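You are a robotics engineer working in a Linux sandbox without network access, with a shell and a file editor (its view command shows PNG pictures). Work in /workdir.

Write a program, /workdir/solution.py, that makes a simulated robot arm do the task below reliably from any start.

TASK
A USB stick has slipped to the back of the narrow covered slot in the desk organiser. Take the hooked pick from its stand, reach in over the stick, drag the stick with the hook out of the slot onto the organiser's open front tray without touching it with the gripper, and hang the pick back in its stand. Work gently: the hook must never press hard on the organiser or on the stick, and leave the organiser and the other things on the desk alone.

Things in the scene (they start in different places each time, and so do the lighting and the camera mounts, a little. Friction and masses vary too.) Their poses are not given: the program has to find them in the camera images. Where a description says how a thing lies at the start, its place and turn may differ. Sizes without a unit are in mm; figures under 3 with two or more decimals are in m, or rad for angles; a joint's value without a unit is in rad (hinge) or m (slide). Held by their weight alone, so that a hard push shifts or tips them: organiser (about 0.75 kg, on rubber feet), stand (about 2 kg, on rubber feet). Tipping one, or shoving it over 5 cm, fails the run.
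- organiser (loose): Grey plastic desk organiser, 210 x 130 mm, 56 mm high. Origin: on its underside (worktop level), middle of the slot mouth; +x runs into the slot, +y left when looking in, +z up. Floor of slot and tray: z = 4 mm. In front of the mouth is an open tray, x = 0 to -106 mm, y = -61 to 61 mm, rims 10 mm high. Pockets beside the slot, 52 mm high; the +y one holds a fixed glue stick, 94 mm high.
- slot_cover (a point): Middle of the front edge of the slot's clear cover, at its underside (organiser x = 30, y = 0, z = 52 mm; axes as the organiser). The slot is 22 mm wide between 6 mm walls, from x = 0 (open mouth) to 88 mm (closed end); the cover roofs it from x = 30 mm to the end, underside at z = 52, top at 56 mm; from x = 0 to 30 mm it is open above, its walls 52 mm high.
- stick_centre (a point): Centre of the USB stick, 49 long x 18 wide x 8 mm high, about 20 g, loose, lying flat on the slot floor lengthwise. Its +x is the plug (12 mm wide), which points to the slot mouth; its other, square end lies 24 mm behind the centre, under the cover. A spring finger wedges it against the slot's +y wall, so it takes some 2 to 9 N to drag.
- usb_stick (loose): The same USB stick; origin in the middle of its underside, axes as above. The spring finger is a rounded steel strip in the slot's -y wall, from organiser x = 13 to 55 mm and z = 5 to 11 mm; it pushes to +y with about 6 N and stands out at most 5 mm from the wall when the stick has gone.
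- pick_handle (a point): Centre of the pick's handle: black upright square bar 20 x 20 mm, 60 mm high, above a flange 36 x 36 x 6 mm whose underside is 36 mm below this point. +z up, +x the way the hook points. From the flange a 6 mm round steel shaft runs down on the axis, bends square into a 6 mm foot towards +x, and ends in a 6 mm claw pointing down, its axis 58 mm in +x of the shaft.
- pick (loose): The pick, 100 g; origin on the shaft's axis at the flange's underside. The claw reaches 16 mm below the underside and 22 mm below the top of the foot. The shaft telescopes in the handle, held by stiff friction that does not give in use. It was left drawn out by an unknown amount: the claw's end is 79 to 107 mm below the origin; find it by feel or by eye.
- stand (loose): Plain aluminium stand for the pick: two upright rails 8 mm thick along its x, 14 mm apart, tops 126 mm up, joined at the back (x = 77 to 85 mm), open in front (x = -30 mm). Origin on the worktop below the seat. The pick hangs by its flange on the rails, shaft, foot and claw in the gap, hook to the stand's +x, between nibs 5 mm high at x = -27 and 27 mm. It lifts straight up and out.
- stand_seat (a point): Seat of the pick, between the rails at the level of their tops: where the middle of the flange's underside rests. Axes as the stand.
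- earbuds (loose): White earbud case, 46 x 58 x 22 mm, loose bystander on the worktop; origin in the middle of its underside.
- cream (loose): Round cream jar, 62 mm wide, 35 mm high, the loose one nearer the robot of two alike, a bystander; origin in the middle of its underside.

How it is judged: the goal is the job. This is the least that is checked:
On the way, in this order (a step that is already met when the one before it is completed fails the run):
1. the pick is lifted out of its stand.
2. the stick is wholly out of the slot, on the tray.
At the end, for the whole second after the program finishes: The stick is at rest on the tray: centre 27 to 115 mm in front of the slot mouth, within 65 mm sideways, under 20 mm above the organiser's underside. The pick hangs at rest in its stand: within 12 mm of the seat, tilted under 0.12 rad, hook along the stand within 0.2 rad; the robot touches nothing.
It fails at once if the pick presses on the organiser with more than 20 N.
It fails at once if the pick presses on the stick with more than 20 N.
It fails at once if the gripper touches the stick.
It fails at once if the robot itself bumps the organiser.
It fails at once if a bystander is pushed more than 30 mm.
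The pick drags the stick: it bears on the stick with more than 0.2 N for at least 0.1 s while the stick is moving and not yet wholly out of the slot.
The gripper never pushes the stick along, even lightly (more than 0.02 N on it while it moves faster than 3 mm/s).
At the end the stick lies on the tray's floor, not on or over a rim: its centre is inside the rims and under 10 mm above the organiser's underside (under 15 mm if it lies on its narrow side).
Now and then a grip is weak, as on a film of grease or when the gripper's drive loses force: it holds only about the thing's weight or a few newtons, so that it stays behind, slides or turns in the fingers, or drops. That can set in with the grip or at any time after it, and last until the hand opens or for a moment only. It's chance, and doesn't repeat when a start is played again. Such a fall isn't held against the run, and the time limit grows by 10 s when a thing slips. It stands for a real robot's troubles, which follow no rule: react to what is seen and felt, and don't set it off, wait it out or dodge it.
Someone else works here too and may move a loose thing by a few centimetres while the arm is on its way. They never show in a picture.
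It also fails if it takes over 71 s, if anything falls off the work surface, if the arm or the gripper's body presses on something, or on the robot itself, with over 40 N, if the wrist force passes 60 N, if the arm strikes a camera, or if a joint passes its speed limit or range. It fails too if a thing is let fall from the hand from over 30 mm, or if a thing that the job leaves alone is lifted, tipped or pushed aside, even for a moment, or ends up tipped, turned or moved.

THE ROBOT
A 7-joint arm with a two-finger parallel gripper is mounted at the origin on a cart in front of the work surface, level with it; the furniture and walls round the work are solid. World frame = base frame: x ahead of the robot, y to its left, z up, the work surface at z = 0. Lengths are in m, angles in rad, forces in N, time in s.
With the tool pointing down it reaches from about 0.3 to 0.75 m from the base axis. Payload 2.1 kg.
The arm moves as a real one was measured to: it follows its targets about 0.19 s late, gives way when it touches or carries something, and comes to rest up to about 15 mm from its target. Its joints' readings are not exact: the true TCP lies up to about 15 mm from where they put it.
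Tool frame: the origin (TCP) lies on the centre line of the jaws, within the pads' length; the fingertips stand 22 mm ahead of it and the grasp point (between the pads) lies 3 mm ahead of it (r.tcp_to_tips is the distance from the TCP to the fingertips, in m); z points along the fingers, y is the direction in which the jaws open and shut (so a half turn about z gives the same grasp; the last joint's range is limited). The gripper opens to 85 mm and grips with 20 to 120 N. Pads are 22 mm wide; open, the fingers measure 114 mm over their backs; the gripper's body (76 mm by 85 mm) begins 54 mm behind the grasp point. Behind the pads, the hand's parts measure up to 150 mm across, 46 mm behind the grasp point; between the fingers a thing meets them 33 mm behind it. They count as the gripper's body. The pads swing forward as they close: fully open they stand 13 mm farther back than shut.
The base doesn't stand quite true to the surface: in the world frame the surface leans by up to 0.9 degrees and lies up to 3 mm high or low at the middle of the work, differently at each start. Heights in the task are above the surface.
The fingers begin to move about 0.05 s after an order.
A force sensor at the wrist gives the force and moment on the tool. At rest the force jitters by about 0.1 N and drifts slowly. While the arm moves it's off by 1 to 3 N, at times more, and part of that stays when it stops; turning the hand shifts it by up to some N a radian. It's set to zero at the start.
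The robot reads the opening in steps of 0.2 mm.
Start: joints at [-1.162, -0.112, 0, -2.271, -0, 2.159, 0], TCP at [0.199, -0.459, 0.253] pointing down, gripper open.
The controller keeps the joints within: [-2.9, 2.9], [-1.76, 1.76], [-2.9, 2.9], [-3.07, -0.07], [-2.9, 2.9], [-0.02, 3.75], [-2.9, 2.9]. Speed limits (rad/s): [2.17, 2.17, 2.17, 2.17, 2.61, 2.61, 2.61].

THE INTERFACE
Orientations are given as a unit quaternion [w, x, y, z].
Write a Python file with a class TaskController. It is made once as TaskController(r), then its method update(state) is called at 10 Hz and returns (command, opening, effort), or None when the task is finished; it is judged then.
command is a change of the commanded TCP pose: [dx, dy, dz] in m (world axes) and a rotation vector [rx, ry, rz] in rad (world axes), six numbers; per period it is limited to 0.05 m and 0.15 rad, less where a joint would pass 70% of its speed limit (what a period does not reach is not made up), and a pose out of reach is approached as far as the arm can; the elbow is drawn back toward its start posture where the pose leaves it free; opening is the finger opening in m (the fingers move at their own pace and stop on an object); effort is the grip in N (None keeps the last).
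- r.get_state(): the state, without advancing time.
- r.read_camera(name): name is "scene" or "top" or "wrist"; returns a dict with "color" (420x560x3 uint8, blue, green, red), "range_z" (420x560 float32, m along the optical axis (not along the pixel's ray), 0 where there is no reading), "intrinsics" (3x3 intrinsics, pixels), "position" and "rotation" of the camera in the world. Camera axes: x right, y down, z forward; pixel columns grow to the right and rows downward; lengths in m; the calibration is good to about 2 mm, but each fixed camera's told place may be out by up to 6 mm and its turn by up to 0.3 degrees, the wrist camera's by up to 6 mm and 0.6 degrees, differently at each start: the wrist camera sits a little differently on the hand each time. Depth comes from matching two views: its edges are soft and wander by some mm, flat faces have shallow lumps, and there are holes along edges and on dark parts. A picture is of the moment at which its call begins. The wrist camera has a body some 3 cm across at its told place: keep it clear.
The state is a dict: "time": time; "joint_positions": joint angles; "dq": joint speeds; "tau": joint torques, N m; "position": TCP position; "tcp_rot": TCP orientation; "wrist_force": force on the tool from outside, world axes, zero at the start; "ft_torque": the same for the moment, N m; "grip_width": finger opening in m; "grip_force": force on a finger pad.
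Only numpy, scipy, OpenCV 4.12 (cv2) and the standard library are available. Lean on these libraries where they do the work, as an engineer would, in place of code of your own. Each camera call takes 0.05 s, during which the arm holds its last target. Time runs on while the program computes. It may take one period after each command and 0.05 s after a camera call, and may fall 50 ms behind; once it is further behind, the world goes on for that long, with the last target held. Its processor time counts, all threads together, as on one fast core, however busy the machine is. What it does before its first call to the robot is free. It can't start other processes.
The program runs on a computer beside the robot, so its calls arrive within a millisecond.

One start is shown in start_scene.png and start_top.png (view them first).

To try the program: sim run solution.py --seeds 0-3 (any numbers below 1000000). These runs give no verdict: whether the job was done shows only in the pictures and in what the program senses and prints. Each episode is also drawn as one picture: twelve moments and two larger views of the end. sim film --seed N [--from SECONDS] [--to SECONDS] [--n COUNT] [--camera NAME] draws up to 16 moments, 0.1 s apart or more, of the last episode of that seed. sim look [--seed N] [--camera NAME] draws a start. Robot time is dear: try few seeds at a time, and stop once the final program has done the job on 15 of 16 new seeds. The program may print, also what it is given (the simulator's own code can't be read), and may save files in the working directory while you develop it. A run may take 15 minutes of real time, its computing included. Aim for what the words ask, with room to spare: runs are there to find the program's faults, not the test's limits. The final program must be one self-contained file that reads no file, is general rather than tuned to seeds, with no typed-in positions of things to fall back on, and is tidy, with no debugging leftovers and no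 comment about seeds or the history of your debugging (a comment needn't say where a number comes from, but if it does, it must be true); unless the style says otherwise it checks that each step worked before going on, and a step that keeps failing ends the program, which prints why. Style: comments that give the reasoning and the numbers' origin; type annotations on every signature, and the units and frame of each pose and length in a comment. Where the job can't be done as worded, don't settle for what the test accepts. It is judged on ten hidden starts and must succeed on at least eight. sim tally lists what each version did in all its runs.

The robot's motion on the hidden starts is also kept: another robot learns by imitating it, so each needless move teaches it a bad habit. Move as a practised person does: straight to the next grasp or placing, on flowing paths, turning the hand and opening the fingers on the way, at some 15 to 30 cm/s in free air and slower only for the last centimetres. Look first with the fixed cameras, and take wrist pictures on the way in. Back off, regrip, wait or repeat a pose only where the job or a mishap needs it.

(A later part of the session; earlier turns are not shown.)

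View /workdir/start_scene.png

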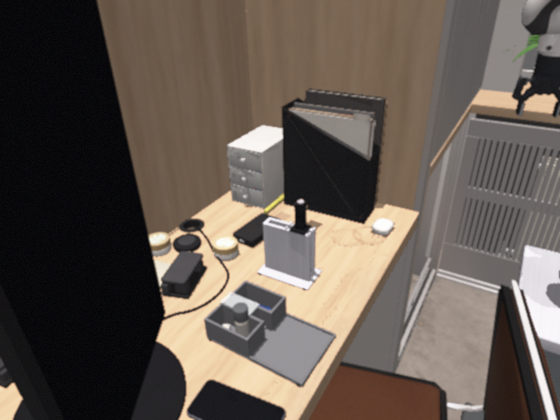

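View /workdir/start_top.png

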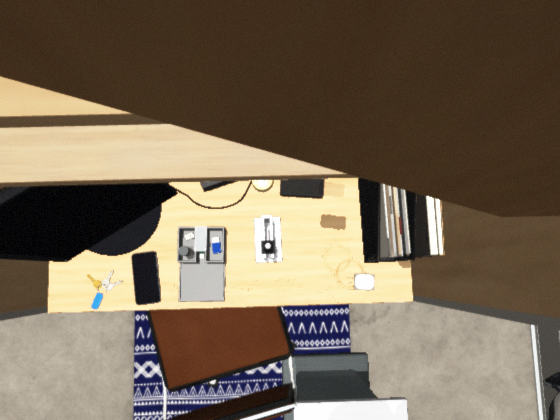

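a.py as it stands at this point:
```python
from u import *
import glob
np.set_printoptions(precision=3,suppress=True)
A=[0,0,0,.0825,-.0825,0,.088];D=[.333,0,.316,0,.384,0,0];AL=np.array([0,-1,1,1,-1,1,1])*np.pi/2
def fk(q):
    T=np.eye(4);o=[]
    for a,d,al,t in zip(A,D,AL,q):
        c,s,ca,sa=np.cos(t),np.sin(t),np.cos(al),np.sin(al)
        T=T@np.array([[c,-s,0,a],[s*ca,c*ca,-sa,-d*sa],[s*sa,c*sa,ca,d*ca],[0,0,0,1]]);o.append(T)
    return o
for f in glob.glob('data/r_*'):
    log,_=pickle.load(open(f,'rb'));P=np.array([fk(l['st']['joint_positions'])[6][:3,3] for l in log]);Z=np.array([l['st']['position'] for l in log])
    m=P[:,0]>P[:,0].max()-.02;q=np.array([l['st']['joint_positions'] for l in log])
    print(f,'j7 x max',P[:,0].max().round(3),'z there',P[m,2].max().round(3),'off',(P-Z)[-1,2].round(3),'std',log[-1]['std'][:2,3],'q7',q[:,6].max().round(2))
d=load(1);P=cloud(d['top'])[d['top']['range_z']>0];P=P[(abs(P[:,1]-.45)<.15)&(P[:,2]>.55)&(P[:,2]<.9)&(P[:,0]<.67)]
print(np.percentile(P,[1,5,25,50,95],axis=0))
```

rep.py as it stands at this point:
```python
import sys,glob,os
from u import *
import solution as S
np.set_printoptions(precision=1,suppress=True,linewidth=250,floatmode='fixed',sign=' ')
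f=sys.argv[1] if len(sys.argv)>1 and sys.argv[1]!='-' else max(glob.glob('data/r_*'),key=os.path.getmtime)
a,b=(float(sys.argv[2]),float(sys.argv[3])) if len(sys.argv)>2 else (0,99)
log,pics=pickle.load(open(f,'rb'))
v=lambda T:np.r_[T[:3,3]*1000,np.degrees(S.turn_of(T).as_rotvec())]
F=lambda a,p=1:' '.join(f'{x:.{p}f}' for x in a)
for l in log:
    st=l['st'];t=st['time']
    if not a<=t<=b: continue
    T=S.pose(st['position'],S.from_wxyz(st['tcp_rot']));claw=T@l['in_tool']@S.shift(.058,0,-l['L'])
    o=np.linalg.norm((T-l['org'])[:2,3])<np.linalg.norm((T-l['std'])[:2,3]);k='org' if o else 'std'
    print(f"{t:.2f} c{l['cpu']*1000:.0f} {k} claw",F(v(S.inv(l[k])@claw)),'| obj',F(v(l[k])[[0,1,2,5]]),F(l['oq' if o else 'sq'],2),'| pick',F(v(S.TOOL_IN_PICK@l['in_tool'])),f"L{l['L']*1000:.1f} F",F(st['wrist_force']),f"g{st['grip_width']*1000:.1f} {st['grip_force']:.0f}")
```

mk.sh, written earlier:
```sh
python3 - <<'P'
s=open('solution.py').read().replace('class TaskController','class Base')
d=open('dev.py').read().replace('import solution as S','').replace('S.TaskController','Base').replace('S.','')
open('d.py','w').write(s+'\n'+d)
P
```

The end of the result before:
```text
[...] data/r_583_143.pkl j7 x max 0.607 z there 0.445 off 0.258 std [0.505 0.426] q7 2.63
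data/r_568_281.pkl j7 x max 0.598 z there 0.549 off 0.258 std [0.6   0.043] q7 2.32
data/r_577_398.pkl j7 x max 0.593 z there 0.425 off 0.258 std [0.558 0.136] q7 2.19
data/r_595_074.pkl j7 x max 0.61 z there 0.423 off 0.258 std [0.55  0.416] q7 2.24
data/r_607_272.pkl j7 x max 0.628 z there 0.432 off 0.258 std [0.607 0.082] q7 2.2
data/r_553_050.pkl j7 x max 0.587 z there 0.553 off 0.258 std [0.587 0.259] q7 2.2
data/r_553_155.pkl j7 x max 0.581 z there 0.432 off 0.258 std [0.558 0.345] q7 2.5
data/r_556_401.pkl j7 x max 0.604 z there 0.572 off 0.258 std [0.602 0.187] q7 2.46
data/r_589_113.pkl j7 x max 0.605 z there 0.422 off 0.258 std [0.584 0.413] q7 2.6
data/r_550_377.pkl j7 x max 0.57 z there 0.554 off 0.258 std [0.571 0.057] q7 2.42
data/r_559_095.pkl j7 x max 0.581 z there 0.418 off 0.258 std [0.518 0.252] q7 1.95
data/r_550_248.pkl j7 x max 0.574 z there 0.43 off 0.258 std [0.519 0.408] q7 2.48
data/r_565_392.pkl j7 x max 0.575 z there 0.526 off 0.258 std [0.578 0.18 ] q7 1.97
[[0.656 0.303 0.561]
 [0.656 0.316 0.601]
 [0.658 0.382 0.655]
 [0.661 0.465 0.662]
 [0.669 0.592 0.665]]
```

```bash
cd /workdir; cat > solution.py <<'E'
"""Drag a USB stick out of a covered slot with a hooked pick, then hang the pick back.

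The top camera finds the stand and the organiser roughly. From then on the wrist camera fits
box models to them, and to the pick in the hand, while the arm moves. Hook and goal are measured
by the same camera, so the errors of the joint readings and of the camera's mount drop out.

The handle is gripped with the jaws along the hook. The drag then presses the handle flat on the
pads instead of twisting it between them, and the camera sees the hook from the side.

Lengths are in m (MM converts from mm), angles in rad, forces in N, times in s. A pose is a 4x4
matrix, in the world frame unless its comment says otherwise. The organiser, stand and pick
frames are those of the task; the claw frame has the pick's axes and lies at the claw's end.
"""
from __future__ import annotations

from typing import Any, Callable, Generator, NamedTuple

import cv2
import numpy as np
from numpy.linalg import inv, norm
from scipy.interpolate import BSpline
from scipy.spatial.transform import Rotation

cv2.setNumThreads(1)  # the processor time of all threads is counted, so more gain nothing

Array = np.ndarray
Command = tuple[Array, float, float]  # pose change (world), finger opening, grip effort
Steps = Generator[Command, None, Any]  # a piece of the job: yields one command per period
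MM = 0.001

# Sizes given in the task.
FLOOR = 4 * MM  # floor of slot and tray, organiser z
RAIL_TOP = 126 * MM  # stand z
REACH = 58 * MM  # claw's axis, pick x
HOOK_HEIGHT = 22 * MM  # from the claw's end up to the top of the foot
SHORTEST, LONGEST = 79 * MM, 107 * MM  # claw's end below the pick's origin

# Shapes as boxes (x from, x to, y from, y to, z from, z to), each in its thing's own frame.
# Sizes are the task's; the pocket walls and the cover's outline were read off depth pictures.
ORGANISER_BOXES = MM * np.array([
    (0, 100, 11, 17, 4, 52), (0, 100, -17, -11, 4, 52),  # slot walls
    (0, 100, 61, 65, 0, 52), (0, 100, -65, -61, 0, 52),  # pockets: outer walls
    (0, 4, 17, 61, 4, 52), (0, 4, -61, -17, 4, 52),  # front walls
    (96, 100, 17, 61, 4, 52), (96, 100, -61, -17, 4, 52),  # back walls
    (30, 100, -17, 17, 52, 56),  # cover
    (-106, 0, -61, 61, 0, 4)])  # tray
STAND_BOXES = MM * np.array([(-30, 85, 7, 15, 10, 126), (-30, 85, -15, -7, 10, 126),  # rails
                             (77, 85, -7, 7, 10, 126)])  # their joint at the back
HANDLE_BOXES = MM * np.array([(-18, 18, -18, 18, 0, 6), (-10, 10, -10, 10, 6, 66)])  # flange, bar

# Where the claw's end goes, organiser frame.
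PASS_HEIGHT = 20 * MM  # z: it clears the stick above 12 mm, and the foot the cover below 30 mm
BEHIND_STICK = 79 * MM  # x: 6 mm short of where claw and shaft would meet slot end and cover
DRAG_LINE = 2 * MM  # y: the middle of an 18 mm stick wedged against the wall at 11 mm
DRAG_END = -30 * MM  # x: leaves the stick's centre near the middle of the 106 mm tray

# The hand.
GRIP_HEIGHT = 48 * MM  # TCP, pick z: the pads lie on the bar, and its top clears the palm
OPEN = 55 * MM  # 17 mm to spare on either side of the 20 mm bar
SOFT_GRIP, FIRM_GRIP = 30.0, 80.0  # close softly: the pads swing forward and jolt the pick

# The arm.
PERIOD = 0.1
LAG = 0.21  # delay that fits logged moves best
ACCELERATION = 0.45  # m/s^2; harder starts make the soft wrist swing the hook by several mm
FAST, BRISK, NEAR, SLOW, CREEP = 0.28, 0.18, 0.10, 0.06, 0.025  # m/s
# TCP positions (world) that lead from the start round the corner of the desk's side wall,
# fixed furniture that depth pictures put at x = 0.42, y = -0.19.
ROUND_THE_WALL = ((0.27, -0.20, 0.29), (0.36, 0.03, 0.28))
TRIES = 7  # each mishap uses up one


class Failure(Exception):
    """The job cannot be finished."""


class Mishap(Exception):
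    """A step went wrong; back off and do it again."""


class WeakGrip(Mishap):
    """The pick is still in the fingers, but not firmly."""


class Dropped(Mishap):
    """The pick is neither in the fingers nor known to hang properly."""


def pose(position: Any, rotation: Rotation) -> Array:
    """The pose with this position and rotation."""
    result = np.eye(4)
    result[:3, :3], result[:3, 3] = rotation.as_matrix(), position
    return result


def shift(x: float = 0.0, y: float = 0.0, z: float = 0.0) -> Array:
    """A pose that only translates."""
    result = np.eye(4)
    result[:3, 3] = x, y, z
    return result


def turn_of(frame: Array) -> Rotation:
    """The rotation of a pose."""
    return Rotation.from_matrix(frame[:3, :3])


def from_wxyz(quaternion: Array) -> Rotation:
    """The rotation of one of the robot's quaternions."""
    return Rotation.from_quat(np.roll(quaternion, -1))


def into(frame: Array, points: Array) -> Array:
    """Points (one, or n x 3) expressed in `frame`; both are given in the same parent frame."""
    return cv2.transform(points.reshape(-1, 1, 3), inv(frame)[:3]).reshape(points.shape)


def within(points: Array, low: Any, high: Any) -> Array:
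    """Mask of the points inside the box with these two corners."""
    return cv2.inRange(points[:, None], tuple(map(float, low)), tuple(map(float, high)))[:, 0] > 0


def thin(points: Array, count: int) -> Array:
    """At most `count` of the points, evenly chosen."""
    return points[np.linspace(0, len(points) - 1, min(count, len(points))).astype(int)]


# The grasp, pick frame: fingers down, jaws along the hook, camera on the pick's +y side.
TOOL_IN_PICK = pose((0, 0, GRIP_HEIGHT), Rotation.from_euler("xz", (np.pi, -np.pi / 2)))
# The arm is steered by where an average claw would be (tool frame) rather than by the TCP,
# because the wrist's sag of about a degree moves the claw some mm more than the TCP.
CONTROL_POINT = inv(TOOL_IN_PICK) @ shift(REACH, 0, -(SHORTEST + LONGEST) / 2)


def to_vector(tool: Array) -> Array:
    """A tool pose as position and rotation vector (world) of the control point."""
    frame = tool @ CONTROL_POINT
    return np.r_[frame[:3, 3], turn_of(frame).as_rotvec()]


def from_vector(vector: Array) -> Array:
    """The inverse of `to_vector`."""
    return pose(vector[:3], Rotation.from_rotvec(vector[3:6])) @ inv(CONTROL_POINT)


class Picture:
    """A depth picture, with every `stride`-th pixel as a point in the world frame."""

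    def __init__(self, reading: dict[str, Any], stride: int, place_error: Array) -> None:
        """`place_error` (world) is how far the camera's told place lies from its true one."""
        self.depth, self.intrinsics = reading["range_z"], reading["intrinsics"]
        self.eye = pose(reading["position"] - place_error, from_wxyz(reading["rotation"]))
        depth = self.depth[::stride, ::stride]
        rows, columns = np.nonzero(depth)
        pixels = np.c_[columns * stride, rows * stride, np.ones(len(rows))]
        back_projection = np.c_[self.eye[:3, :3] @ inv(self.intrinsics), self.eye[:3, 3]]
        scaled = pixels * depth[rows, columns, None]
        self.points = cv2.transform(scaled[:, None], back_projection)[:, 0]

    def check(self, frame: Array, marks: Array) -> tuple[float, float]:
        """Shares of the surface points `marks` (in `frame`) that are seen, and seen through.

        A mark that is hidden or outside the picture counts as neither.
        """
        seen = into(inv(frame) @ self.eye, marks)
        column, row = np.rint(seen @ self.intrinsics[:2].T / seen[:, 2:]).astype(int).T
        height, width = self.depth.shape
        inside = (row >= 0) & (row < height) & (column >= 0) & (column < width)
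        depth = self.depth[row[inside], column[inside]]
        beyond = (depth - seen[inside, 2])[depth > 0]
        return np.sum(abs(beyond) < 4 * MM) / len(marks), np.sum(beyond > 6 * MM) / len(marks)


def fit(boxes: Array, frame: Array, points: Array, eye: Array, gates: Array) -> Array:
    """Improve the pose `frame` of a box model to fit world `points` seen from the pose `eye`.

    One Gauss-Newton step is made per gate, the distance beyond which a point is ignored. Only
    faces turned to the camera are used: a thin wall would fit as well with its back face.
    """
    viewpoint = into(frame, eye[:3, 3])
    faces = []
    for box in boxes.reshape(-1, 3, 2):
        for axis in range(3):
            if not box[axis, 0] < viewpoint[axis] < box[axis, 1]:
                face = box.copy()
                face[axis] = np.clip(viewpoint[axis], *box[axis])
                faces.append(face)
    low, high = np.array(faces, np.float32).transpose(2, 1, 0)[..., None]  # axis, face, point
    damping = np.diag([1, 1, 1, 0.002, 0.002, 0.002])  # holds what the view leaves undecided
    for gate in gates:
        local = into(frame, points)
        columns = np.ascontiguousarray(local.T, np.float32)[:, None]
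        offsets = columns - np.minimum(np.maximum(columns, low), high)
        offsets = offsets[:, (offsets ** 2).sum(axis=0).argmin(axis=0), np.arange(len(local))].T
        distance = norm(offsets, axis=1) + 1e-9
        normals = offsets / distance[:, None]
        jacobian = np.c_[normals, np.cross(local, normals)]
        weighted = jacobian * np.clip(1 - (distance[:, None] / gate) ** 2, 0, 1) ** 2
        step = np.linalg.solve(np.einsum("ni,nj->ij", weighted, jacobian) + damping,
                               np.einsum("ni,n->i", weighted, distance))
        frame = frame @ pose(step[:3], Rotation.from_rotvec(step[3:]))
    return frame


def desk_plane(points: Array) -> Array:
    """Coefficients of z = a x + b y + c (world); ever narrower bands shed the clutter."""
    points = thin(points[abs(points[:, 2]) < 30 * MM], 2000)
    plane, design = np.zeros(3), np.c_[points[:, :2], np.ones(len(points))]
    for band in MM * np.array([20, 8, 4, 2.5]):
        near = abs(design @ plane - points[:, 2]) < band
        plane = np.linalg.lstsq(design[near], points[near, 2], rcond=None)[0]
    return plane


class Thing:
    """The stand or the organiser: its shape, and its pose as last seen."""

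    CELL = 3 * MM  # of the plan view used for searching
    HALF = 44  # cells from a template's centre to its edge, enough for the organiser's corners
    FOUND = 0.3  # least search score; true places score about 0.5 to 0.8
    MISSING = 0.06  # greatest share of marks seen through; good fits stay under 0.03
    DESK = MM * np.array([(-200, 200, -200, 200, -1, 0)])  # fitted too, as it fixes the tilt

    def __init__(self, name: str, boxes: Array, band: tuple[float, float]) -> None:
        """`band` is the range of heights above the desk in which the outline is sought."""
        self.name, self.boxes, self.band = name, boxes, band
        self.frame = np.eye(4)
        self.seen_at = -np.inf  # time of the last wrist picture that showed it
        tall = boxes[boxes[:, 5] > band[0]]
        # Points on the top faces (own frame), 2 mm in from the edges, where depth is soft.
        self.marks = np.vstack([
            np.mgrid[x0 + 2 * MM:x1 - MM:4 * MM, y0 + 2 * MM:y1 - MM:4 * MM, top:top:1j]
            .reshape(3, -1).T for x0, x1, y0, y1, _, top in tall])
        # Turned over 45 degrees from the robot, it could not be worked with this grasp.
        self.templates = {yaw: self.template(tall, yaw) for yaw in np.radians(range(-45, 46, 5))}

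    def template(self, boxes: Array, yaw: float) -> tuple[Array, Array]:
        """Plan-view weights of the cells that should be raised, and of those that should not."""
        size = 2 * self.HALF + 1
        grid = (np.mgrid[:size, :size, :1].reshape(3, -1).T - self.HALF) * self.CELL
        x, y, _ = Rotation.from_euler("z", -yaw).apply(grid).T[..., None]
        x0, x1, y0, y1 = boxes[:, :4].T
        gap = np.maximum.reduce([x0 - x, x - x1, y0 - y, y - y1]).min(axis=1).reshape(size, size)
        solid, clear = gap < MM, (gap > 5 * MM) & (gap < 14 * MM)
        return np.float32(solid / solid.sum()), np.float32(clear / clear.sum())

    def search(self, picture: Picture, centre: Any, radius: float,
               yaws: tuple[float, float]) -> Array | None:
        """Its rough pose within `radius` of the world (x, y) `centre`, by template matching."""
        half = int(radius / self.CELL) + self.HALF
        cells = np.rint((picture.points[:, :2] - centre) / self.CELL).astype(int) + half
        keep = ((cells >= 0) & (cells <= 2 * half)).all(axis=1)
        points, cells = picture.points[keep], cells[keep]
        a, b, c = desk_plane(points)
        height = points[:, 2] - a * points[:, 0] - b * points[:, 1] - c
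        raised, low = np.zeros((2, 2 * half + 1, 2 * half + 1), np.float32)
        raised[tuple(cells[(height > self.band[0]) & (height < self.band[1])].T)] = 1
        low[tuple(cells[height < self.band[0]].T)] = 1
        evidence = raised - low * (1 - raised)  # cells not seen say nothing
        matches = []
        for yaw, (solid, clear) in self.templates.items():
            if yaws[0] <= yaw <= yaws[1]:
                _, score, _, (column, row) = cv2.minMaxLoc(
                    cv2.matchTemplate(evidence, solid, cv2.TM_CCORR)
                    - cv2.matchTemplate(raised, clear, cv2.TM_CCORR))
                matches.append((score, row, column, yaw))
        score, row, column, yaw = max(matches)
        if score < self.FOUND:
            return None
        x, y = centre + (np.array([row, column]) + self.HALF - half) * self.CELL
        lean = Rotation.from_rotvec([b, -a, 0])
        return pose((x, y, a * x + b * y + c), lean * Rotation.from_euler("z", yaw))

    def refine(self, picture: Picture, frame: Array) -> Array | None:
        """Its pose fitted from the guess `frame`, if the picture bears that pose out."""
        local = into(frame, picture.points)
        low, high = self.boxes[:, ::2].min(axis=0), self.boxes[:, 1::2].max(axis=0)
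        body = within(local, np.r_[low[:2] - 8 * MM, 15 * MM], high + 8 * MM)
        ground = within(local, (-0.13, -0.13, -8 * MM), (0.13, 0.13, 8 * MM))
        if body.sum() < 300:
            return None
        points = np.vstack([thin(picture.points[body], 1200), thin(picture.points[ground], 500)])
        frame = fit(np.vstack([self.boxes, self.DESK]), frame, points, picture.eye,
                    MM * np.array([7, 6, 5, 4, 3, 3, 2, 2]))
        there, missing = picture.check(frame, self.marks)
        return frame if there > 0.25 and missing < self.MISSING else None

    def track(self, picture: Picture, time: float) -> None:
        """Update the pose from a wrist picture, and search anew if the thing is not there."""
        frame = self.refine(picture, self.frame)
        if frame is None and (self.seen_at < 0
                              or picture.check(self.frame, self.marks)[1] > self.MISSING):
            # The cameras disagree by up to 3 cm, and someone may have moved it a few more.
            yaw = np.arctan2(self.frame[1, 0], self.frame[0, 0])
            guess = self.search(picture, self.frame[:2, 3], 0.09, (yaw - 0.36, yaw + 0.36))
            frame = None if guess is None else self.refine(picture, guess)
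        if frame is not None:
            self.frame, self.seen_at = frame, time


class Pick:
    """The pick: how far its shaft is drawn out, and how it sits in the hand."""

    # Points (pick frame) on the camera's side of the flange's top and of the bar below the pads.
    MARKS = MM * np.vstack([np.mgrid[-14:15:4, 12:17:2, 6:7].reshape(3, -1).T,
                            np.mgrid[-6:7:4, 10:11, 10:35:6].reshape(3, -1).T])

    def __init__(self) -> None:
        self.lengths: list[float] = []  # readings of the claw's end below the origin
        self.in_tool = self.grasped = inv(TOOL_IN_PICK)  # tool frame: now, and when gripped
        self.sightings = 0  # pictures since it was gripped

    @property
    def length(self) -> float:
        """The claw's end below the origin; the longest possible until the foot has been seen."""
        return float(np.median(self.lengths)) if self.lengths else LONGEST

    @property
    def claw_in_tool(self) -> Array:
        """The claw's pose in the tool frame."""
        return self.in_tool @ shift(REACH, 0, -self.length)

    def grasp(self, in_tool: Array) -> None:
        """Start following a new grip, from this guess of the pose in the tool frame."""
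        self.in_tool = self.grasped = in_tool
        self.sightings = 0

    def slip(self) -> float:
        """How far it has slid or turned since it was gripped; a turn counts at the bar's length."""
        change = inv(self.grasped) @ self.in_tool
        return float(norm(change[:3, 3]) + 0.06 * norm(turn_of(change).as_rotvec()[:2]))

    def refine(self, picture: Picture, frame: Array, hook_free: bool) -> Array | None:
        """Its pose fitted from the guess `frame`; the hook counts only when clear of walls."""
        local = into(frame, picture.points)
        handle = within(local, MM * np.array([-24, -26, -2]), MM * np.array([24, 26, 30]))
        boxes, points = HANDLE_BOXES, thin(picture.points[handle], 600)
        if len(points) < 100:
            return None
        if self.lengths and hook_free:
            top = (HOOK_HEIGHT - self.length) / MM  # of the foot, pick z, in mm like the boxes
            # Foot and shaft: square bars a little under 6 mm stand in for the round ones.
            boxes = np.vstack([boxes, MM * np.array([(0, 60.5, -2.3, 2.3, top - 4, top),
                                                     (-2.3, 2.3, -2.7, 2.7, top, 0)])])
            hook = within(local, MM * np.array([-7, -7, top - 3]), MM * np.array([66, 7, top + 25]))
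            points = np.vstack([points, thin(picture.points[hook], 400)])
        frame = fit(boxes, frame, points, picture.eye, MM * np.array([6, 5, 4, 3, 3, 2, 2, 2]))
        return frame if picture.check(frame, self.MARKS)[0] > 0.6 else None

    def locate(self, picture: Picture, frame: Array, hook_free: bool) -> Array | None:
        """Its pose near `frame`, allowing for a slide along the pads and a turn between them."""
        found = self.refine(picture, frame, hook_free)
        if found is None:
            guesses = [frame @ pose((0, 0, GRIP_HEIGHT), Rotation.from_euler("x", roll))
                       @ shift(z=slide - GRIP_HEIGHT)
                       for roll in np.linspace(-0.45, 0.45, 13) for slide in MM * np.r_[-40:21:4]]
            best = max(guesses, key=lambda guess: picture.check(guess, self.MARKS)[0])
            found = self.refine(picture, best, False)
        return found

    def track(self, picture: Picture, tool: Array, hook_free: bool) -> bool:
        """Update the pose in the hand, which is at the pose `tool`; False if the pick is gone."""
        before = tool @ self.in_tool
        frame = self.locate(picture, before, hook_free)
        if frame is None:
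            return False
        change = inv(before) @ frame
        move, turn = change[:3, 3], turn_of(change).as_rotvec()
        self.sightings += 1
        # A change above the fit's scatter is a slip and is taken whole. Smaller ones are
        # averaged, and hardly count when the hook, which fixes the tilt best, is not in the fit.
        if norm(move) > 2 * MM or abs(turn[0]) > 0.03:
            share = 1.0
        else:
            share = max(1 / self.sightings, 0.3) if hook_free else 1 / self.sightings ** 2
        self.in_tool = self.in_tool @ pose(share * move, Rotation.from_rotvec(share * turn))
        if self.sightings == 1:
            self.grasped = self.in_tool
        if hook_free and len(self.lengths) < 15:
            local = into(frame, picture.points)
            foot = local[within(local, (24 * MM, -6 * MM, HOOK_HEIGHT - LONGEST - 6 * MM),
                                (52 * MM, 6 * MM, HOOK_HEIGHT - SHORTEST + 4 * MM))]
            if len(foot) > 50:  # a round bar's points fall away from its top: take a high one
                self.lengths.append(HOOK_HEIGHT - np.percentile(foot[:, 2], 75))
        return True


class Way(NamedTuple):
    """A control point of a path."""

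    tool: Array  # pose of the tool
    speed: float  # m/s thereabouts


class Arm:
    """The robot's senses, and smooth moves that make up for its lag and sag."""

    def __init__(self, robot: Any) -> None:
        self.robot = robot
        self.opening, self.effort = OPEN, SOFT_GRIP
        self.mount_error = np.zeros(3)  # wrist camera's told place less its true one, tool frame
        self.force_zero = np.zeros(3)  # world
        self.sense(robot.get_state())
        # Poses as in `to_vector`: where the arm should be, how far it falls short of its
        # commands, and the recent commands with their times.
        self.target, self.sag = to_vector(self.tool), np.zeros(6)
        self.sent, self.sent_times = [self.target] * 2, [self.time - PERIOD, self.time]

    def sense(self, state: dict[str, Any]) -> None:
        """Take in a state."""
        self.time, self.wrist_force = state["time"], state["wrist_force"]
        self.width, self.grip_force = state["grip_width"], state["grip_force"]
        self.tool = pose(state["position"], from_wxyz(state["tcp_rot"]))

    @property
    def force(self) -> Array:
        """The force on the tool (world) since the last tare."""
        return self.wrist_force - self.force_zero

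    def tare(self) -> None:
        """Zero the force, which drifts as the arm moves."""
        self.force_zero = self.wrist_force

    def look(self) -> Picture:
        """A wrist picture, with the state brought up to the same moment."""
        self.sense(self.robot.get_state())
        return Picture(self.robot.read_camera("wrist"), 2, self.tool[:3, :3] @ self.mount_error)

    def calibrate(self) -> None:
        """Find the wrist camera's sideways mount error from where it sees the open pads."""
        points, half = into(self.tool, self.look().points), self.width / 2
        pads = [side[within(side, (-20 * MM, half - 9 * MM, -20 * MM),
                            (20 * MM, half + 14 * MM, -3 * MM))]
                for side in (points, points * (1, -1, 1))]
        inner_faces = [np.percentile(pad[:, 1], 15) for pad in pads]
        near_edge = np.percentile(np.vstack(pads)[:, 0], 15)  # of a 22 mm pad: tool x = -11 mm
        self.mount_error = np.array([near_edge + 11 * MM, (inner_faces[0] - inner_faces[1]) / 2, 0])

    def command(self, speed: float = 0.0, touching: bool = False) -> Command:
        """The command that brings the arm to its target.

        The sag is the arm's distance from the command of LAG ago. It is learnt slowly at speed,
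        where that model is rough, and for the turn, which the wrist follows sluggishly. While
        `touching` down it is not learnt in z, or the arm would press ever harder.
        """
        expected = [np.interp(self.time - LAG, self.sent_times, channel)
                    for channel in np.transpose(self.sent)]
        gain = np.array([0.5, 0.5, 0.0 if touching else 0.5, 0.15, 0.15, 0.15]) / (1 + speed / 0.2)
        self.sag = self.sag + gain * (to_vector(self.tool) - expected - self.sag)
        now = self.robot.get_state()["time"]
        self.sent_times = self.sent_times[-10:] + [now, now + PERIOD]
        self.sent = self.sent[-10:] + [self.sent[-1], self.target - self.sag]
        before, after = from_vector(self.sent[-2]), from_vector(self.sent[-1])
        turn = (turn_of(after) * turn_of(before).inv()).as_rotvec()
        return np.r_[(after - before)[:3, 3], turn], self.opening, self.effort

    def halt(self) -> None:
        """Stay where the arm is now, rather than where it was heading."""
        self.target = to_vector(self.tool)

    def guard(self, limit: float) -> None:
        """On a force above `limit`, give way to it by 1 mm a newton and report a mishap."""
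        if norm(self.force) > limit:
            self.halt()
            self.target[:3] += self.force * MM * min(1.0, 15 / norm(self.force))
            raise Mishap(f"met a force of {norm(self.force):.0f} N")

    def travel(self, route: Callable[[], list[Way]], watch: Callable[[], Any],
               gate: Callable[[], bool] | None = None, touching: bool = False,
               settle: float = 0.3) -> Steps:
        """Follow a quadratic B-spline from the present target over the control points `route`.

        Each period `watch` looks and feels; if it returns True the move stops and returns True.
        The route is then built afresh, so it follows what was seen. The last span, which starts
        midway between the third and second last points, is entered only while `gate` holds.
        `settle` is the time left at the end for the arm to catch up.
        """
        start, curve = self.target, None
        progress = speed = 0.0
        offset = np.zeros(6)  # fades out the jump made by a changed route
        arrived = held_up = np.inf
        while self.time < arrived + settle:
            if watch():
                return True
            ways = route()
            controls = np.array([np.r_[start, ways[0].speed]]
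                                + [np.r_[to_vector(way.tool), way.speed] for way in ways])
            degree = min(2, len(ways))
            end = len(controls) - degree
            knots = np.clip(np.arange(-degree, len(controls) + 1.0), 0, end)
            old, curve = curve, BSpline(knots, controls, degree)
            if old is not None:
                offset = 0.55 * (offset + (old(progress) - curve(progress))[:6])
            closed = (gate is not None and progress <= end - 1
                      and not (gate() and norm(offset[:3]) < 3 * MM))
            ahead = np.linspace(progress, end - 1 if closed else end, 200)
            samples = curve(ahead)
            strides = np.diff(samples[:, :6], axis=0) * (1, 1, 1, 0.2, 0.2, 0.2)  # 0.2 m a radian
            distance = np.r_[0, np.cumsum(norm(strides, axis=1))]
            # A picture stretches the period by 0.05 s.
            period = np.clip(self.robot.get_state()["time"] - self.sent_times[-2], PERIOD, 0.15)
            # The highest speed from which every limit ahead can be met, braking in whole periods.
            half_step = ACCELERATION * period / 2
            limits = np.r_[samples[:-1, 6], 0] + half_step
            allowed = np.sqrt(limits ** 2 + 2 * ACCELERATION * distance).min() - half_step
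            speed = min(speed + ACCELERATION * period, max(allowed, CREEP))
            if speed * period < distance[-1]:
                progress = np.interp(speed * period, distance, ahead)
            elif closed:
                progress, speed, held_up = ahead[-1], 0.0, min(held_up, self.time)
                if self.time > held_up + 3:
                    raise Mishap("could not line up")
            else:
                progress, speed, arrived = end, 0.0, min(arrived, self.time)
            self.target = curve(progress)[:6] + offset
            yield self.command(speed, touching)
        return False


class TaskController:
    """The job, as a generator that is stepped once a period."""

    def __init__(self, r: Any) -> None:
        self.organiser = Thing("organiser", ORGANISER_BOXES, (25 * MM, 70 * MM))
        self.stand = Thing("stand", STAND_BOXES, (100 * MM, 200 * MM))
        self.pick = Pick()
        self.arm = Arm(r)
        self.holding = self.behind_stick = self.stick_out = self.regripped_on_floor = False
        self.firm_at = 0.0  # when the grip was last felt to be firm
        self.job = self.run()

    def update(self, state: dict[str, Any]) -> Command | None:
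        """The next command, or None when the job is done or given up."""
        self.arm.sense(state)
        try:
            return next(self.job, None)
        except Failure as failure:
            print(f"Giving up: {failure}")
            return None

    def run(self) -> Steps:
        """Do the job; after a mishap, put it right and go on from there."""
        self.survey()
        first = self.take_pick()
        for _ in range(TRIES):
            try:
                yield from first
                if not self.stick_out:
                    if not self.behind_stick:
                        yield from self.reach_in()
                    yield from self.drag()
                yield from self.hang_pick()
                yield from self.withdraw()
                print(f"Done after {self.arm.time:.1f} s")
                return
            except Mishap as mishap:
                print(f"At {self.arm.time:.1f} s: {mishap}")
                remedies = {Dropped: self.retake, WeakGrip: self.renew_grip, Mishap: self.back_off}
                first = remedies[type(mishap)]()
        raise Failure(f"{TRIES} mishaps, as listed above")

    # Where things are

    def survey(self) -> None:
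        """Find stand and organiser from above, anywhere on the desk within the arm's reach."""
        top = Picture(self.arm.robot.read_camera("top"), 1, np.zeros(3))
        for thing in (self.stand, self.organiser):
            frame = thing.search(top, (0.55, 0.2), 0.3, (-np.pi, np.pi))
            if frame is None:
                raise Failure(f"the top camera does not show the {thing.name}")
            thing.frame = frame
        self.arm.calibrate()

    def seat(self) -> Array:
        """The pose of a pick that hangs in the middle of its seat."""
        return self.stand.frame @ shift(z=RAIL_TOP)

    def over_handle(self, height: float) -> Array:
        """The tool pose `height` above the grasp of the hanging pick."""
        return self.seat() @ shift(z=height) @ TOOL_IN_PICK

    def claw_in(self, thing: Thing) -> Array:
        """Where the claw's end is, in the thing's frame."""
        return into(thing.frame, (self.arm.tool @ self.pick.claw_in_tool)[:3, 3])

    def aim_in(self, thing: Thing) -> Array:
        """Where the arm's target puts the claw's end, in the thing's frame."""
        return into(thing.frame, (from_vector(self.arm.target) @ self.pick.claw_in_tool)[:3, 3])

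    def claw_to(self, thing: Thing, x: float, y: float, z: float, speed: float) -> Way:
        """The way point with the claw's end here in the thing's frame, and the hook along its x."""
        return Way(thing.frame @ shift(x, y, z) @ inv(self.pick.claw_in_tool), speed)

    def in_stand(self) -> bool:
        """Whether the claw is down between the rails."""
        x, y, z = self.claw_in(self.stand)
        return 0 < x < 0.1 and abs(y) < 20 * MM and z < RAIL_TOP - 3 * MM

    def in_slot(self) -> bool:
        """Whether the claw is between the slot's walls."""
        x, y, z = self.claw_in(self.organiser)
        return 0 < x < 0.1 and abs(y) < 17 * MM and z < 48 * MM

    def in_view(self, thing: Thing) -> bool:
        """Whether the hand is near enough for the wrist camera to show the thing."""
        return norm((self.arm.tool - thing.frame)[:2, 3]) < 0.18

    # What is watched during a move

    def watch_stand(self) -> None:
        """With an empty hand: follow the stand."""
        self.arm.guard(12.0)
        if self.in_view(self.stand):
            self.stand.track(self.arm.look(), self.arm.time)

    def watch_carry(self, goal: Thing, force_limit: float = 9.0) -> None:
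        """With the pick: follow it and the goal. The limit is well under the 20 N allowed."""
        picture = self.arm.look()
        hook_free = not self.in_stand() and not self.in_slot()
        # On the 20 mm bar the fingers read about 19 mm.
        if self.arm.width < 17.5 * MM or not self.pick.track(picture, self.arm.tool, hook_free):
            raise Dropped("the pick slipped out of the fingers")
        self.arm.guard(force_limit)
        if self.in_view(goal):
            goal.track(picture, self.arm.time)

    def watch_work(self, force_limit: float = 9.0) -> None:
        """With work still ahead, the grip must also be firm; small slips are just allowed for.

        In the stand a new grip costs little, so the first sign of weakness is acted on.
        """
        self.watch_carry(self.organiser, force_limit)
        if self.arm.grip_force > FIRM_GRIP / 2:
            self.firm_at = self.arm.time
        weak_for, slip = (0.0, 6 * MM) if self.in_stand() else (0.25, 14 * MM)
        if self.arm.time - self.firm_at > weak_for or self.pick.slip() > slip:
            raise WeakGrip("the grip on the pick is weak")

    # The steps of the job

    def take_pick(self) -> Steps:
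        """Come down on the handle and grip it."""
        arm = self.arm
        detour = [point for point in ROUND_THE_WALL if point[0] > arm.tool[0, 3]]

        def route() -> list[Way]:
            return ([Way(pose(point, turn_of(self.over_handle(0))), FAST) for point in detour]
                    + [Way(self.over_handle(0.115), BRISK), Way(self.over_handle(0.03), NEAR),
                       Way(self.over_handle(0), 0.05)])

        arm.opening = OPEN
        arm.tare()
        if norm(into(self.seat(), arm.tool[:3, 3])[:2]) < 12 * MM:  # above the handle already
            yield from arm.travel(lambda: [Way(self.over_handle(0), NEAR)], self.watch_stand)
        else:  # the gate is where the fingertips are some 3 cm above the handle
            yield from arm.travel(route, self.watch_stand,
                                  lambda: arm.time - self.stand.seen_at < 0.4)
        yield from self.close_on(self.seat())

    def close_on(self, pick: Array, touching: bool = False) -> Steps:
        """Grip the pick, which is at about this pose, and check that the bar is in the fingers."""
        arm = self.arm
        arm.opening, arm.effort = 0.0, SOFT_GRIP
        for _ in range(6):
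            yield arm.command(touching=touching)
            if arm.width < 21 * MM:
                break
        arm.effort = FIRM_GRIP
        yield arm.command(touching=touching)
        self.holding = 17.5 * MM < arm.width < 23 * MM
        if not self.holding:
            raise Mishap("the fingers missed the handle")
        self.pick.grasp(inv(arm.tool) @ pick)
        self.firm_at = arm.time

    def way_up(self) -> Callable[[], list[Way]]:
        """The start of a route: up from here until the claw passes over stand and organiser."""
        start, in_stand = from_vector(self.arm.target), self.in_stand()
        base = self.stand if in_stand else self.organiser
        needed = self.aim_in(base)[2] < 0.14
        # Over the stand the wrist comes close to the shelf behind the desk, so the top of the
        # path leans to the stand's open front.
        lean = -25 * MM if in_stand else 0.0

        def raised(x: float, z: float) -> Array:
            # Worked out afresh, since the shaft's length is first seen on the way up.
            rise = z - into(base.frame, (start @ self.pick.claw_in_tool)[:3, 3])[2]
            return shift(*base.frame[:3, :3] @ (x, 0, max(rise, MM))) @ start

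        return lambda: [Way(raised(0, 0.11), BRISK), Way(raised(lean, 0.17), FAST)] if needed else []

    def reach_in(self) -> Steps:
        """Bring the hook down in front of the mouth, and in over the stick to the slot's end."""
        organiser, way_up, in_slot = self.organiser, self.way_up(), self.in_slot()
        x, y, z = self.aim_in(organiser)
        over_tray = -0.1 < x < 0 and abs(y) < 0.05 and z < 0.15

        def lined_up() -> bool:
            # The slot leaves the claw 8 mm to either side.
            _, sideways, height = self.claw_in(organiser)
            return (self.arm.time - organiser.seen_at < 0.8
                    and abs(sideways) < 5 * MM and height < 0.08)

        def route() -> list[Way]:
            if in_slot:
                ways = [self.claw_to(organiser, x, 0, PASS_HEIGHT, SLOW)] * 2
            else:
                ways = [] if over_tray else [*way_up(), self.claw_to(organiser, -0.035, 0, 0.15, FAST)]
                ways += [self.claw_to(organiser, -0.035, 0, PASS_HEIGHT, SLOW),
                         self.claw_to(organiser, 0.005, 0, PASS_HEIGHT, SLOW)]
            return ways + [self.claw_to(organiser, BEHIND_STICK, MM, PASS_HEIGHT, 0.08)]

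        yield from self.arm.travel(route, self.watch_work, None if in_slot else lined_up, settle=0.15)
        self.behind_stick = True

    def touch_down(self, thing: Thing, x: float, y: float, z: float) -> Steps:
        """Lower the claw to a rest expected here (thing's frame); returns the z where it rests."""
        arm = self.arm
        arm.tare()
        touched = yield from arm.travel(lambda: [self.claw_to(thing, x, y, z - 5 * MM, CREEP)],
                                        lambda: arm.force[2] > 2.0, touching=True)
        arm.halt()
        # The reading lies about 1.5 mm low while the arm presses. If nothing was felt, the pick
        # has given way in the fingers and the camera's height has to do.
        return self.claw_in(thing)[2] + 1.5 * MM if touched else z

    def drag(self) -> Steps:
        """Set the claw on the floor behind the stick, and draw it out onto the tray."""
        organiser, arm = self.organiser, self.arm
        x, _, height = self.aim_in(organiser)
        if height > FLOOR + 3 * MM:
            height = yield from self.touch_down(organiser, x, DRAG_LINE, FLOOR)
            if height > FLOOR + 5 * MM:  # the stick is 8 mm high
                raise Mishap("the claw came down on top of the stick")
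        height = np.clip(height, FLOOR, FLOOR + 1.5 * MM)
        place = organiser.frame[:2, 3]  # world

        def watch() -> None:
            self.watch_work(15.0)  # the stick takes up to 9 N
            if norm(organiser.frame[:2, 3] - place) > 20 * MM:
                raise Failure("the organiser comes along with the stick")

        yield from arm.travel(lambda: [self.claw_to(organiser, DRAG_END, DRAG_LINE, height, 0.05)],
                              watch, settle=0.2)
        self.stick_out = self.stick_on_tray(arm.look())
        if not self.stick_out:
            raise Mishap("the stick did not come out")

    def stick_on_tray(self, picture: Picture) -> bool:
        """Whether something as high as the stick lies inside the rims, well clear of the mouth."""
        local = into(self.organiser.frame, picture.points)
        tray = local[within(local, MM * np.array([-100, -55, -5]), MM * np.array([-3, 55, 20]))]
        if len(tray) < 1000:
            return False
        above = tray[:, 2] - np.median(tray[:, 2])
        x = tray[(above > 4.5 * MM) & (above < 10 * MM), 0]  # the stick gives 200 points or more
        return len(x) > 80 and np.percentile(x, 90) < -12 * MM and np.median(x) < -30 * MM

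    def hang_pick(self, put_back: bool = False) -> Steps:
        """Lower the pick into its stand and let go. `put_back`: it has not yet left the rails."""
        stand, way_up = self.stand, self.way_up()
        self.behind_stick = False

        def lined_up() -> bool:
            # The rails leave the hook 4 mm to either side, and much room towards the front.
            x, y, _ = self.claw_in(stand)
            return (self.arm.time - stand.seen_at < 0.4
                    and abs(y) < 3 * MM and -30 * MM < x - REACH < 6 * MM)

        def route() -> list[Way]:
            # The gate is 14 mm above the rails; the path leans as it does in `way_up`.
            ways = [] if put_back else [*way_up(), self.claw_to(stand, REACH - 0.02, 0, 0.175, 0.15),
                                        self.claw_to(stand, REACH, 0, 0.105, SLOW)]
            return ways + [self.claw_to(stand, REACH, 0, RAIL_TOP - self.pick.length + 4 * MM, NEAR)]

        if not put_back or self.claw_in(stand)[2] > RAIL_TOP - self.pick.length + 6 * MM:
            yield from self.arm.travel(route, lambda: self.watch_carry(stand),
                                       None if put_back else lined_up, settle=0.15)
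        seated = RAIL_TOP - self.pick.length
        if (yield from self.touch_down(stand, REACH, 0, seated)) > seated + 10 * MM:
            raise Mishap("the pick does not go down into its seat")
        self.arm.opening, self.holding = OPEN, False
        for _ in range(2):  # by then the pads are 1 cm clear of the bar
            yield self.arm.command(touching=True)

    def withdraw(self) -> Steps:
        """Lift the fingers clear of the handle, and check that the pick hangs properly."""
        yield from self.arm.travel(lambda: [Way(self.over_handle(0.06), BRISK)],
                                   lambda: self.arm.guard(12.0))
        found = self.pick_in_seat()
        if found is None or norm(found[:3, 3]) > 9 * MM or turn_of(found).magnitude() > 0.1:
            raise Dropped("the pick does not hang properly")

    def pick_in_seat(self) -> Array | None:
        """Look for the pick in its stand; its pose in the seat's frame."""
        picture = self.arm.look()
        self.stand.track(picture, self.arm.time)
        found = self.pick.locate(picture, self.seat(), False)
        return None if found is None else inv(self.seat()) @ found

    # Remedies; each ends with the pick in the hand

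    def back_off(self) -> Steps:
        """Get clear after a knock or a failed step."""
        arm = self.arm
        self.behind_stick = False
        if not self.holding:
            arm.opening = OPEN
            above = shift(z=0.05) @ from_vector(arm.target)
            yield from arm.travel(lambda: [Way(above, NEAR)], lambda: False)
            yield from self.take_pick()
            return
        for _ in range(3):  # the force that `guard` gave way to dies down
            yield arm.command(touching=True)
        if self.in_slot():
            yield from self.leave_slot()

    def leave_slot(self) -> Steps:
        """Lift the claw over the stick and draw it back out of the slot."""
        x = self.aim_in(self.organiser)[0]
        yield from self.arm.travel(
            lambda: [self.claw_to(self.organiser, stop, MM, PASS_HEIGHT, SLOW) for stop in (x, x, -0.02)],
            lambda: self.watch_carry(self.organiser, 15.0))

    def renew_grip(self) -> Steps:
        """Rest the pick on the nearest support, open the fingers and grip it again."""
        arm, organiser = self.arm, self.organiser
        for _ in range(2):  # the arm, which lags, comes to rest
            yield arm.command()
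            self.watch_carry(organiser, 15.0)
        x, y, z = self.claw_in(organiser)
        if -0.06 < x < 0.1 and abs(y) < 12 * MM and z < 0.03 and not self.regripped_on_floor:
            # Standing on its claw, the pick has no time to topple in one period.
            self.regripped_on_floor = True
            if z > FLOOR + 2 * MM:
                yield from self.touch_down(organiser, x, y, FLOOR)
            arm.opening = 30 * MM
            yield arm.command(touching=True)
            yield from self.close_on(arm.tool @ self.pick.in_tool, touching=True)
            return
        if self.in_slot():
            yield from self.leave_slot()
        yield from self.hang_pick(put_back=self.in_stand())
        yield from self.take_pick()

    def retake(self) -> Steps:
        """Take the pick again if it is in its stand; one that lies elsewhere is beyond this grasp."""
        self.arm.opening, self.holding, self.behind_stick = OPEN, False, False
        for _ in range(3):  # the fingers open and the pick comes to rest
            yield self.arm.command()
        if self.pick_in_seat() is None:
            raise Failure("the pick has fallen outside its stand")
        yield from self.take_pick()
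E
cat > dev.py <<'E'
import cv2, pickle, time, json
class Rob:
    def __init__(s,r): s.r=r; s.pics=[]; s.tcp_to_tips=r.tcp_to_tips
    def get_state(s): return s.r.get_state()
    def read_camera(s,n):
        t=s.r.get_state(); c=s.r.read_camera(n); s.pics.append((n,t,c)); return c
class TaskController(Base):
    def __init__(s,r):
        s.rob=Rob(r); super().__init__(s.rob); s.log=[]; s.fault=None; s.fired=False
    def update(s,st):
        t=time.process_time(); c=super().update(st); a=s.arm
        s.log.append(dict(st=st,cpu=time.process_time()-t,target=a.target.copy(),sag=a.sag.copy(),org=s.organiser.frame,std=s.stand.frame,in_tool=s.pick.in_tool,L=s.pick.length,
            oq=(0,0),sq=(0,0),oseen=s.organiser.seen_at,sseen=s.stand.seen_at,me=a.mount_error))
        if c is None:
            p=s.log[0]['org'][:2,3]; name='data/r_%03d_%03d.pkl'%(p[0]*1000,p[1]*1000); print(name)
            pics=[(n,t,{**c,'color':cv2.imencode('.jpg',c['color'])[1],'range_z':cv2.imencode('.png',(c['range_z'].clip(0,6)*1e4+.5).astype(np.uint16))[1]}) for n,t,c in s.rob.pics[::4]]
            pickle.dump((s.log,pics),open(name,'wb')); return None
        return inject(s,c)
def inject(s,c): return c
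E
sh mk.sh; sim run d.py --seeds 19-19 | grep -v -E "printed|drawn"; python3 summ.py 1;  python3 rep.py - 3 30 | cut -d'|' -f1,3 | awk 'NR%2'
```

```text
seed 19: ran (19.83 s, 0.33 s of it while the program computed)
  peaks (forces smoothed over 0.04 s; joint_speed as a share of its limit): {'wrist_N': 3.94, 'joint_speed': 0.4}
    Done after 18.4 s
    data/r_565_392.pkl
1 run
data/r_565_392.pkl T18.4 L97 orgmove [5.  4.3 0.7] stdmove [2.3 4.8 0.6] first [10.1 -7.6] [10.  -6.1]
   slot x 79.3 y -1.4 7.8 z 24.1 Fx 5.1 hang entry [46.3  3.2] y -1.0 3.2 pick [ 0.3  0.7  1.2 -0.6 -0.5 -0.8 78. ] range [0.3 0.2 0.2 0.8 0.6 0.7 0.7]
3.08 c142 std claw -46.0 -74.7 134.6 -0.7 -0.3 -0.1 | pick -0.0 0.0 0.0 0.0 0.0 -0.0 L107.0 F 1.3 -0.1 -0.0 g55.0 0
3.38 c38 std claw -2.2 -34.0 116.0 -0.1 1.3 -0.9 | pick -0.0 0.0 0.0 0.0 0.0 -0.0 L107.0 F 0.4 0.2 -0.3 g55.0 0
3.67 c35 std claw 42.6 -4.1 101.7 0.4 1.1 -0.3 | pick -0.0 0.0 0.0 0.0 0.0 -0.0 L107.0 F 0.3 0.7 1.4 g55.0 0
3.98 c34 std claw 56.3 1.7 63.8 0.8 1.4 -0.3 | pick -0.0 0.0 0.0 0.0 0.0 -0.0 L107.0 F -0.4 1.0 -1.1 g55.0 0
4.28 c36 std claw 60.0 2.5 35.9 0.8 1.3 -0.2 | pick -0.0 0.0 0.0 0.0 0.0 -0.0 L107.0 F -0.1 -0.1 -0.5 g55.0 0
4.58 c2 std claw 59.4 1.6 20.9 0.6 1.0 -0.2 | pick -0.0 0.0 0.0 0.0 0.0 -0.0 L107.0 F -0.0 0.2 -0.1 g55.0 0
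4.78 c1 std claw 61.0 0.4 18.6 0.3 0.7 -0.1 | pick -0.0 0.0 0.0 0.0 0.0 -0.0 L107.0 F 0.4 0.0 -0.4 g34.2 0
4.97 c33 std claw 64.5 -1.9 19.7 -0.8 -0.2 -0.6 | pick 0.3 0.7 1.2 -0.7 -0.6 -0.6 L107.0 F -0.6 -0.1 2.8 g19.1 79
5.28 c33 std claw 64.6 -2.2 22.3 -1.0 -0.5 -1.0 | pick 0.3 0.7 1.2 -0.6 -0.5 -0.8 L107.0 F 0.0 -0.0 -1.6 g19.1 78
5.58 c39 std claw 66.2 -2.1 57.3 -0.8 -1.4 -1.7 | pick 0.3 0.7 1.2 -0.6 -0.4 -0.8 L107.0 F 0.0 1.2 -2.3 g19.1 78
5.88 c37 std claw 56.7 -4.2 120.5 -1.1 -1.6 -1.8 | pick 0.3 0.7 1.2 -0.7 -0.4 -0.9 L107.0 F -0.2 0.6 -0.1 g19.1 78
6.17 c28 std claw 29.0 32.6 169.5 -0.7 -1.4 -2.2 | pick 0.4 0.8 1.2 -0.6 -0.3 -0.7 L97.5 F 0.0 0.0 -1.3 g19.1 78
6.47 c40 org claw 8.8 -94.6 158.2 -0.7 -0.1 7.1 | pick 0.4 0.8 1.2 -0.4 -0.2 -0.6 L97.3 F 0.6 1.0 -1.2 g19.1 78
6.78 c40 org claw -32.1 -38.2 136.3 -0.4 0.8 2.6 | pick 0.2 0.8 1.1 -0.3 -0.1 -0.4 L97.2 F 0.2 1.0 0.2 g19.1 78
7.08 c54 org claw -40.7 -9.3 82.4 -0.3 0.8 0.9 | pick 0.3 0.9 1.0 -0.2 -0.0 -0.5 L97.2 F 0.2 0.5 -1.1 g19.1 78
7.38 c35 org claw -28.5 -7.6 37.3 -0.3 1.1 -0.2 | pick 0.3 0.9 1.1 -0.2 0.0 -0.4 L97.2 F 0.6 0.3 -0.8 g19.1 78
7.67 c60 org claw -19.2 -5.1 23.4 -0.2 0.9 -0.5 | pick 0.2 0.8 1.1 -0.2 0.1 -0.5 L97.2 F 0.2 -0.4 -1.5 g19.1 78
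7.97 c50 org claw -15.0 -0.9 24.6 -0.2 0.3 -0.4 | pick 0.3 0.8 1.1 -0.2 0.1 -0.5 L97.2 F -0.2 -0.2 -1.5 g19.1 78
8.28 c40 org claw -0.3 -1.4 24.1 -0.1 -0.3 -0.7 | pick 0.2 0.8 1.0 -0.1 0.0 -0.6 L97.2 F -0.2 -0.1 -0.7 g19.1 78
8.57 c35 org claw 22.4 0.7 21.5 0.3 -0.7 -0.8 | pick 0.2 0.8 1.0 -0.1 0.0 -0.6 L97.2 F 0.5 -0.1 -0.6 g19.1 78
8.88 c35 org claw 43.4 4.0 20.4 0.7 -1.4 -0.6 | pick 0.2 0.8 1.0 -0.1 0.0 -0.6 L97.2 F -0.1 0.0 -0.8 g19.1 78
9.18 c48 org claw 62.3 2.2 20.9 0.4 -1.4 -0.2 | pick 0.2 0.8 1.0 -0.1 0.0 -0.6 L97.2 F -0.8 0.2 -1.1 g19.1 78
9.47 c3 org claw 78.1 1.5 20.5 0.2 -1.1 -0.3 | pick 0.2 0.8 1.0 -0.1 0.0 -0.6 L97.2 F 0.9 0.0 -1.2 g19.1 78
9.68 c4 org claw 79.0 2.9 18.4 0.2 -0.8 -0.2 | pick 0.2 0.8 1.0 -0.1 0.0 -0.6 L97.2 F 0.5 0.4 -0.9 g19.1 78
9.88 c3 org claw 77.7 3.1 14.2 0.1 -0.5 -0.1 | pick 0.2 0.8 1.0 -0.1 0.0 -0.6 L97.2 F 0.2 0.2 -0.5 g19.1 78
10.07 c3 org claw 76.9 1.2 9.0 -0.2 -0.2 -0.1 | pick 0.2 0.8 1.0 -0.1 0.0 -0.6 L97.2 F 0.4 -0.0 -1.2 g19.1 78
10.28 c3 org claw 76.9 -0.3 4.1 -0.3 0.1 -0.1 | pick 0.2 0.8 1.0 -0.1 0.0 -0.6 L97.2 F -0.3 -0.7 -1.3 g19.1 78
10.53 c50 org claw 78.2 1.5 3.4 -0.3 0.1 -0.1 | pick 0.2 0.8 1.0 -0.1 0.0 -0.6 L97.2 F 0.1 -0.3 1.1 g19.1 78
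10.82 c47 org claw 74.0 6.2 3.2 -0.4 -0.0 0.5 | pick 0.2 0.8 1.0 -0.1 0.0 -0.6 L97.2 F 0.8 -0.1 1.8 g19.1 78
11.12 c45 org claw 66.8 7.5 3.1 -0.3 -0.4 1.1 | pick 0.2 0.8 1.0 -0.1 0.0 -0.6 L97.2 F 3.6 -0.7 0.8 g19.1 78
11.43 c40 org claw 47.9 7.3 3.1 -0.2 -0.5 1.0 | pick 0.2 0.8 1.0 -0.1 0.0 -0.6 L97.2 F 4.2 -0.5 0.6 g19.1 78
11.72 c61 org claw 24.2 5.1 3.1 -0.1 -0.2 0.9 | pick 0.2 0.8 1.0 -0.1 0.0 -0.6 L97.2 F 1.7 0.2 2.0 g19.1 78
12.03 c49 org claw 0.1 -0.1 3.2 -0.4 0.4 0.7 | pick 0.2 0.8 1.1 -0.1 0.0 -0.6 L97.2 F 1.1 -0.3 0.4 g19.1 78
12.32 c66 org claw -13.1 -1.3 3.3 -0.6 0.4 0.4 | pick 0.3 0.8 1.1 -0.1 -0.0 -0.5 L97.2 F 0.9 -0.3 0.8 g19.1 78
12.62 c35 org claw -24.7 -0.4 3.3 -0.4 0.3 0.4 | pick 0.4 0.8 1.1 -0.1 0.0 -0.5 L97.2 F 1.2 -0.0 0.8 g19.1 78
12.97 c45 org claw -31.8 0.2 3.5 -0.4 0.4 0.4 | pick 0.4 0.9 1.1 -0.1 0.1 -0.4 L97.2 F 0.7 0.1 0.3 g19.1 78
13.28 c31 org claw -29.6 3.9 16.7 0.4 0.0 0.2 | pick 0.5 0.8 1.1 -0.1 0.1 -0.3 L97.2 F -0.2 0.3 -2.3 g19.1 78
13.57 c49 org claw -29.2 2.6 72.0 0.4 -0.3 -0.0 | pick 0.5 0.8 1.1 -0.2 0.2 -0.2 L97.2 F -0.1 -1.6 -1.6 g19.1 78
13.88 c52 org claw -29.1 -1.2 135.1 0.3 -0.5 -0.4 | pick 0.4 0.8 1.1 -0.2 0.1 -0.2 L97.2 F -0.3 1.5 -1.0 g19.1 78
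14.18 c30 org claw 0.6 -43.0 168.3 -0.1 -0.8 1.9 | pick 0.4 0.8 1.1 -0.2 0.1 -0.3 L97.2 F 0.9 0.6 -0.2 g19.1 78
14.47 c50 std claw 10.6 94.5 168.7 -0.4 -0.1 -6.9 | pick 0.3 0.8 1.1 -0.1 0.1 -0.4 L97.2 F 0.5 -0.4 -0.9 g19.1 78
14.78 c39 std claw 21.2 41.9 166.2 -0.4 0.5 -3.3 | pick 0.4 0.8 1.1 -0.1 0.1 -0.4 L97.2 F -0.1 -0.6 0.3 g19.1 78
15.07 c40 std claw 28.9 6.5 155.1 -0.5 1.2 -1.3 | pick 0.4 0.9 1.1 -0.1 0.1 -0.4 L97.2 F 0.6 -0.7 -0.2 g19.1 78
15.38 c50 std claw 36.7 3.4 142.3 -0.3 0.9 -0.7 | pick 0.4 0.9 1.1 -0.1 0.1 -0.5 L97.2 F 0.0 0.1 -1.1 g19.1 78
15.68 c50 std claw 46.3 3.2 126.0 -0.2 0.5 -0.4 | pick 0.4 0.9 1.1 -0.2 0.1 -0.4 L97.2 F 0.8 0.5 -0.3 g19.1 78
15.97 c23 std claw 54.1 -0.0 97.5 -0.3 0.6 -0.4 | pick 0.4 0.9 1.1 -0.2 0.1 -0.4 L97.2 F 0.3 -0.9 -1.4 g19.1 78
16.27 c36 std claw 57.6 -1.0 73.6 -0.3 0.5 -0.3 | pick 0.4 0.9 1.1 -0.2 0.1 -0.4 L97.2 F -0.6 -0.0 -1.5 g19.1 78
16.57 c3 std claw 58.4 -0.2 49.1 -0.2 0.4 -0.2 | pick 0.4 0.9 1.1 -0.2 0.1 -0.4 L97.2 F 0.9 -0.4 -0.8 g19.1 78
16.77 c3 std claw 58.0 -0.2 35.1 -0.2 0.4 -0.1 | pick 0.4 0.9 1.1 -0.2 0.1 -0.4 L97.2 F 0.3 -0.4 -1.3 g19.1 78
16.98 c3 std claw 58.2 -0.1 29.3 -0.1 0.3 -0.1 | pick 0.4 0.9 1.1 -0.2 0.1 -0.4 L97.2 F -0.1 0.2 -1.1 g19.1 78
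17.18 c1 std claw 59.3 0.6 28.8 -0.0 0.2 -0.1 | pick 0.4 0.9 1.1 -0.2 0.1 -0.4 L97.2 F 0.0 -0.1 0.6 g19.1 79
17.38 c3 std claw 59.4 0.8 28.7 0.1 0.1 -0.1 | pick 0.4 0.9 1.1 -0.2 0.1 -0.4 L97.2 F -0.0 0.1 -0.5 g39.9 0
17.57 c3 std claw 59.4 1.1 28.8 0.1 0.1 -0.1 | pick 0.4 0.9 1.1 -0.2 0.1 -0.4 L97.2 F -0.1 -0.0 -0.8 g55.0 0
17.77 c3 std claw 65.0 3.3 38.6 0.4 -0.6 -0.1 | pick 0.4 0.9 1.1 -0.2 0.1 -0.4 L97.2 F 0.1 0.2 -1.6 g55.0 0
17.98 c2 std claw 67.0 5.3 66.2 0.8 -1.0 -0.0 | pick 0.4 0.9 1.1 -0.2 0.1 -0.4 L97.2 F -0.1 -0.0 0.9 g55.0 0
18.18 c2 std claw 63.3 5.0 89.6 1.0 -1.0 -0.1 | pick 0.4 0.9 1.1 -0.2 0.1 -0.4 L97.2 F 0.8 -0.3 -0.4 g55.0 0
18.38 c39 std claw 59.4 4.0 93.5 1.0 -0.8 -0.1 | pick 0.4 0.9 1.1 -0.2 0.1 -0.4 L97.2 F 0.4 0.1 -0.5 g55.0 0
```

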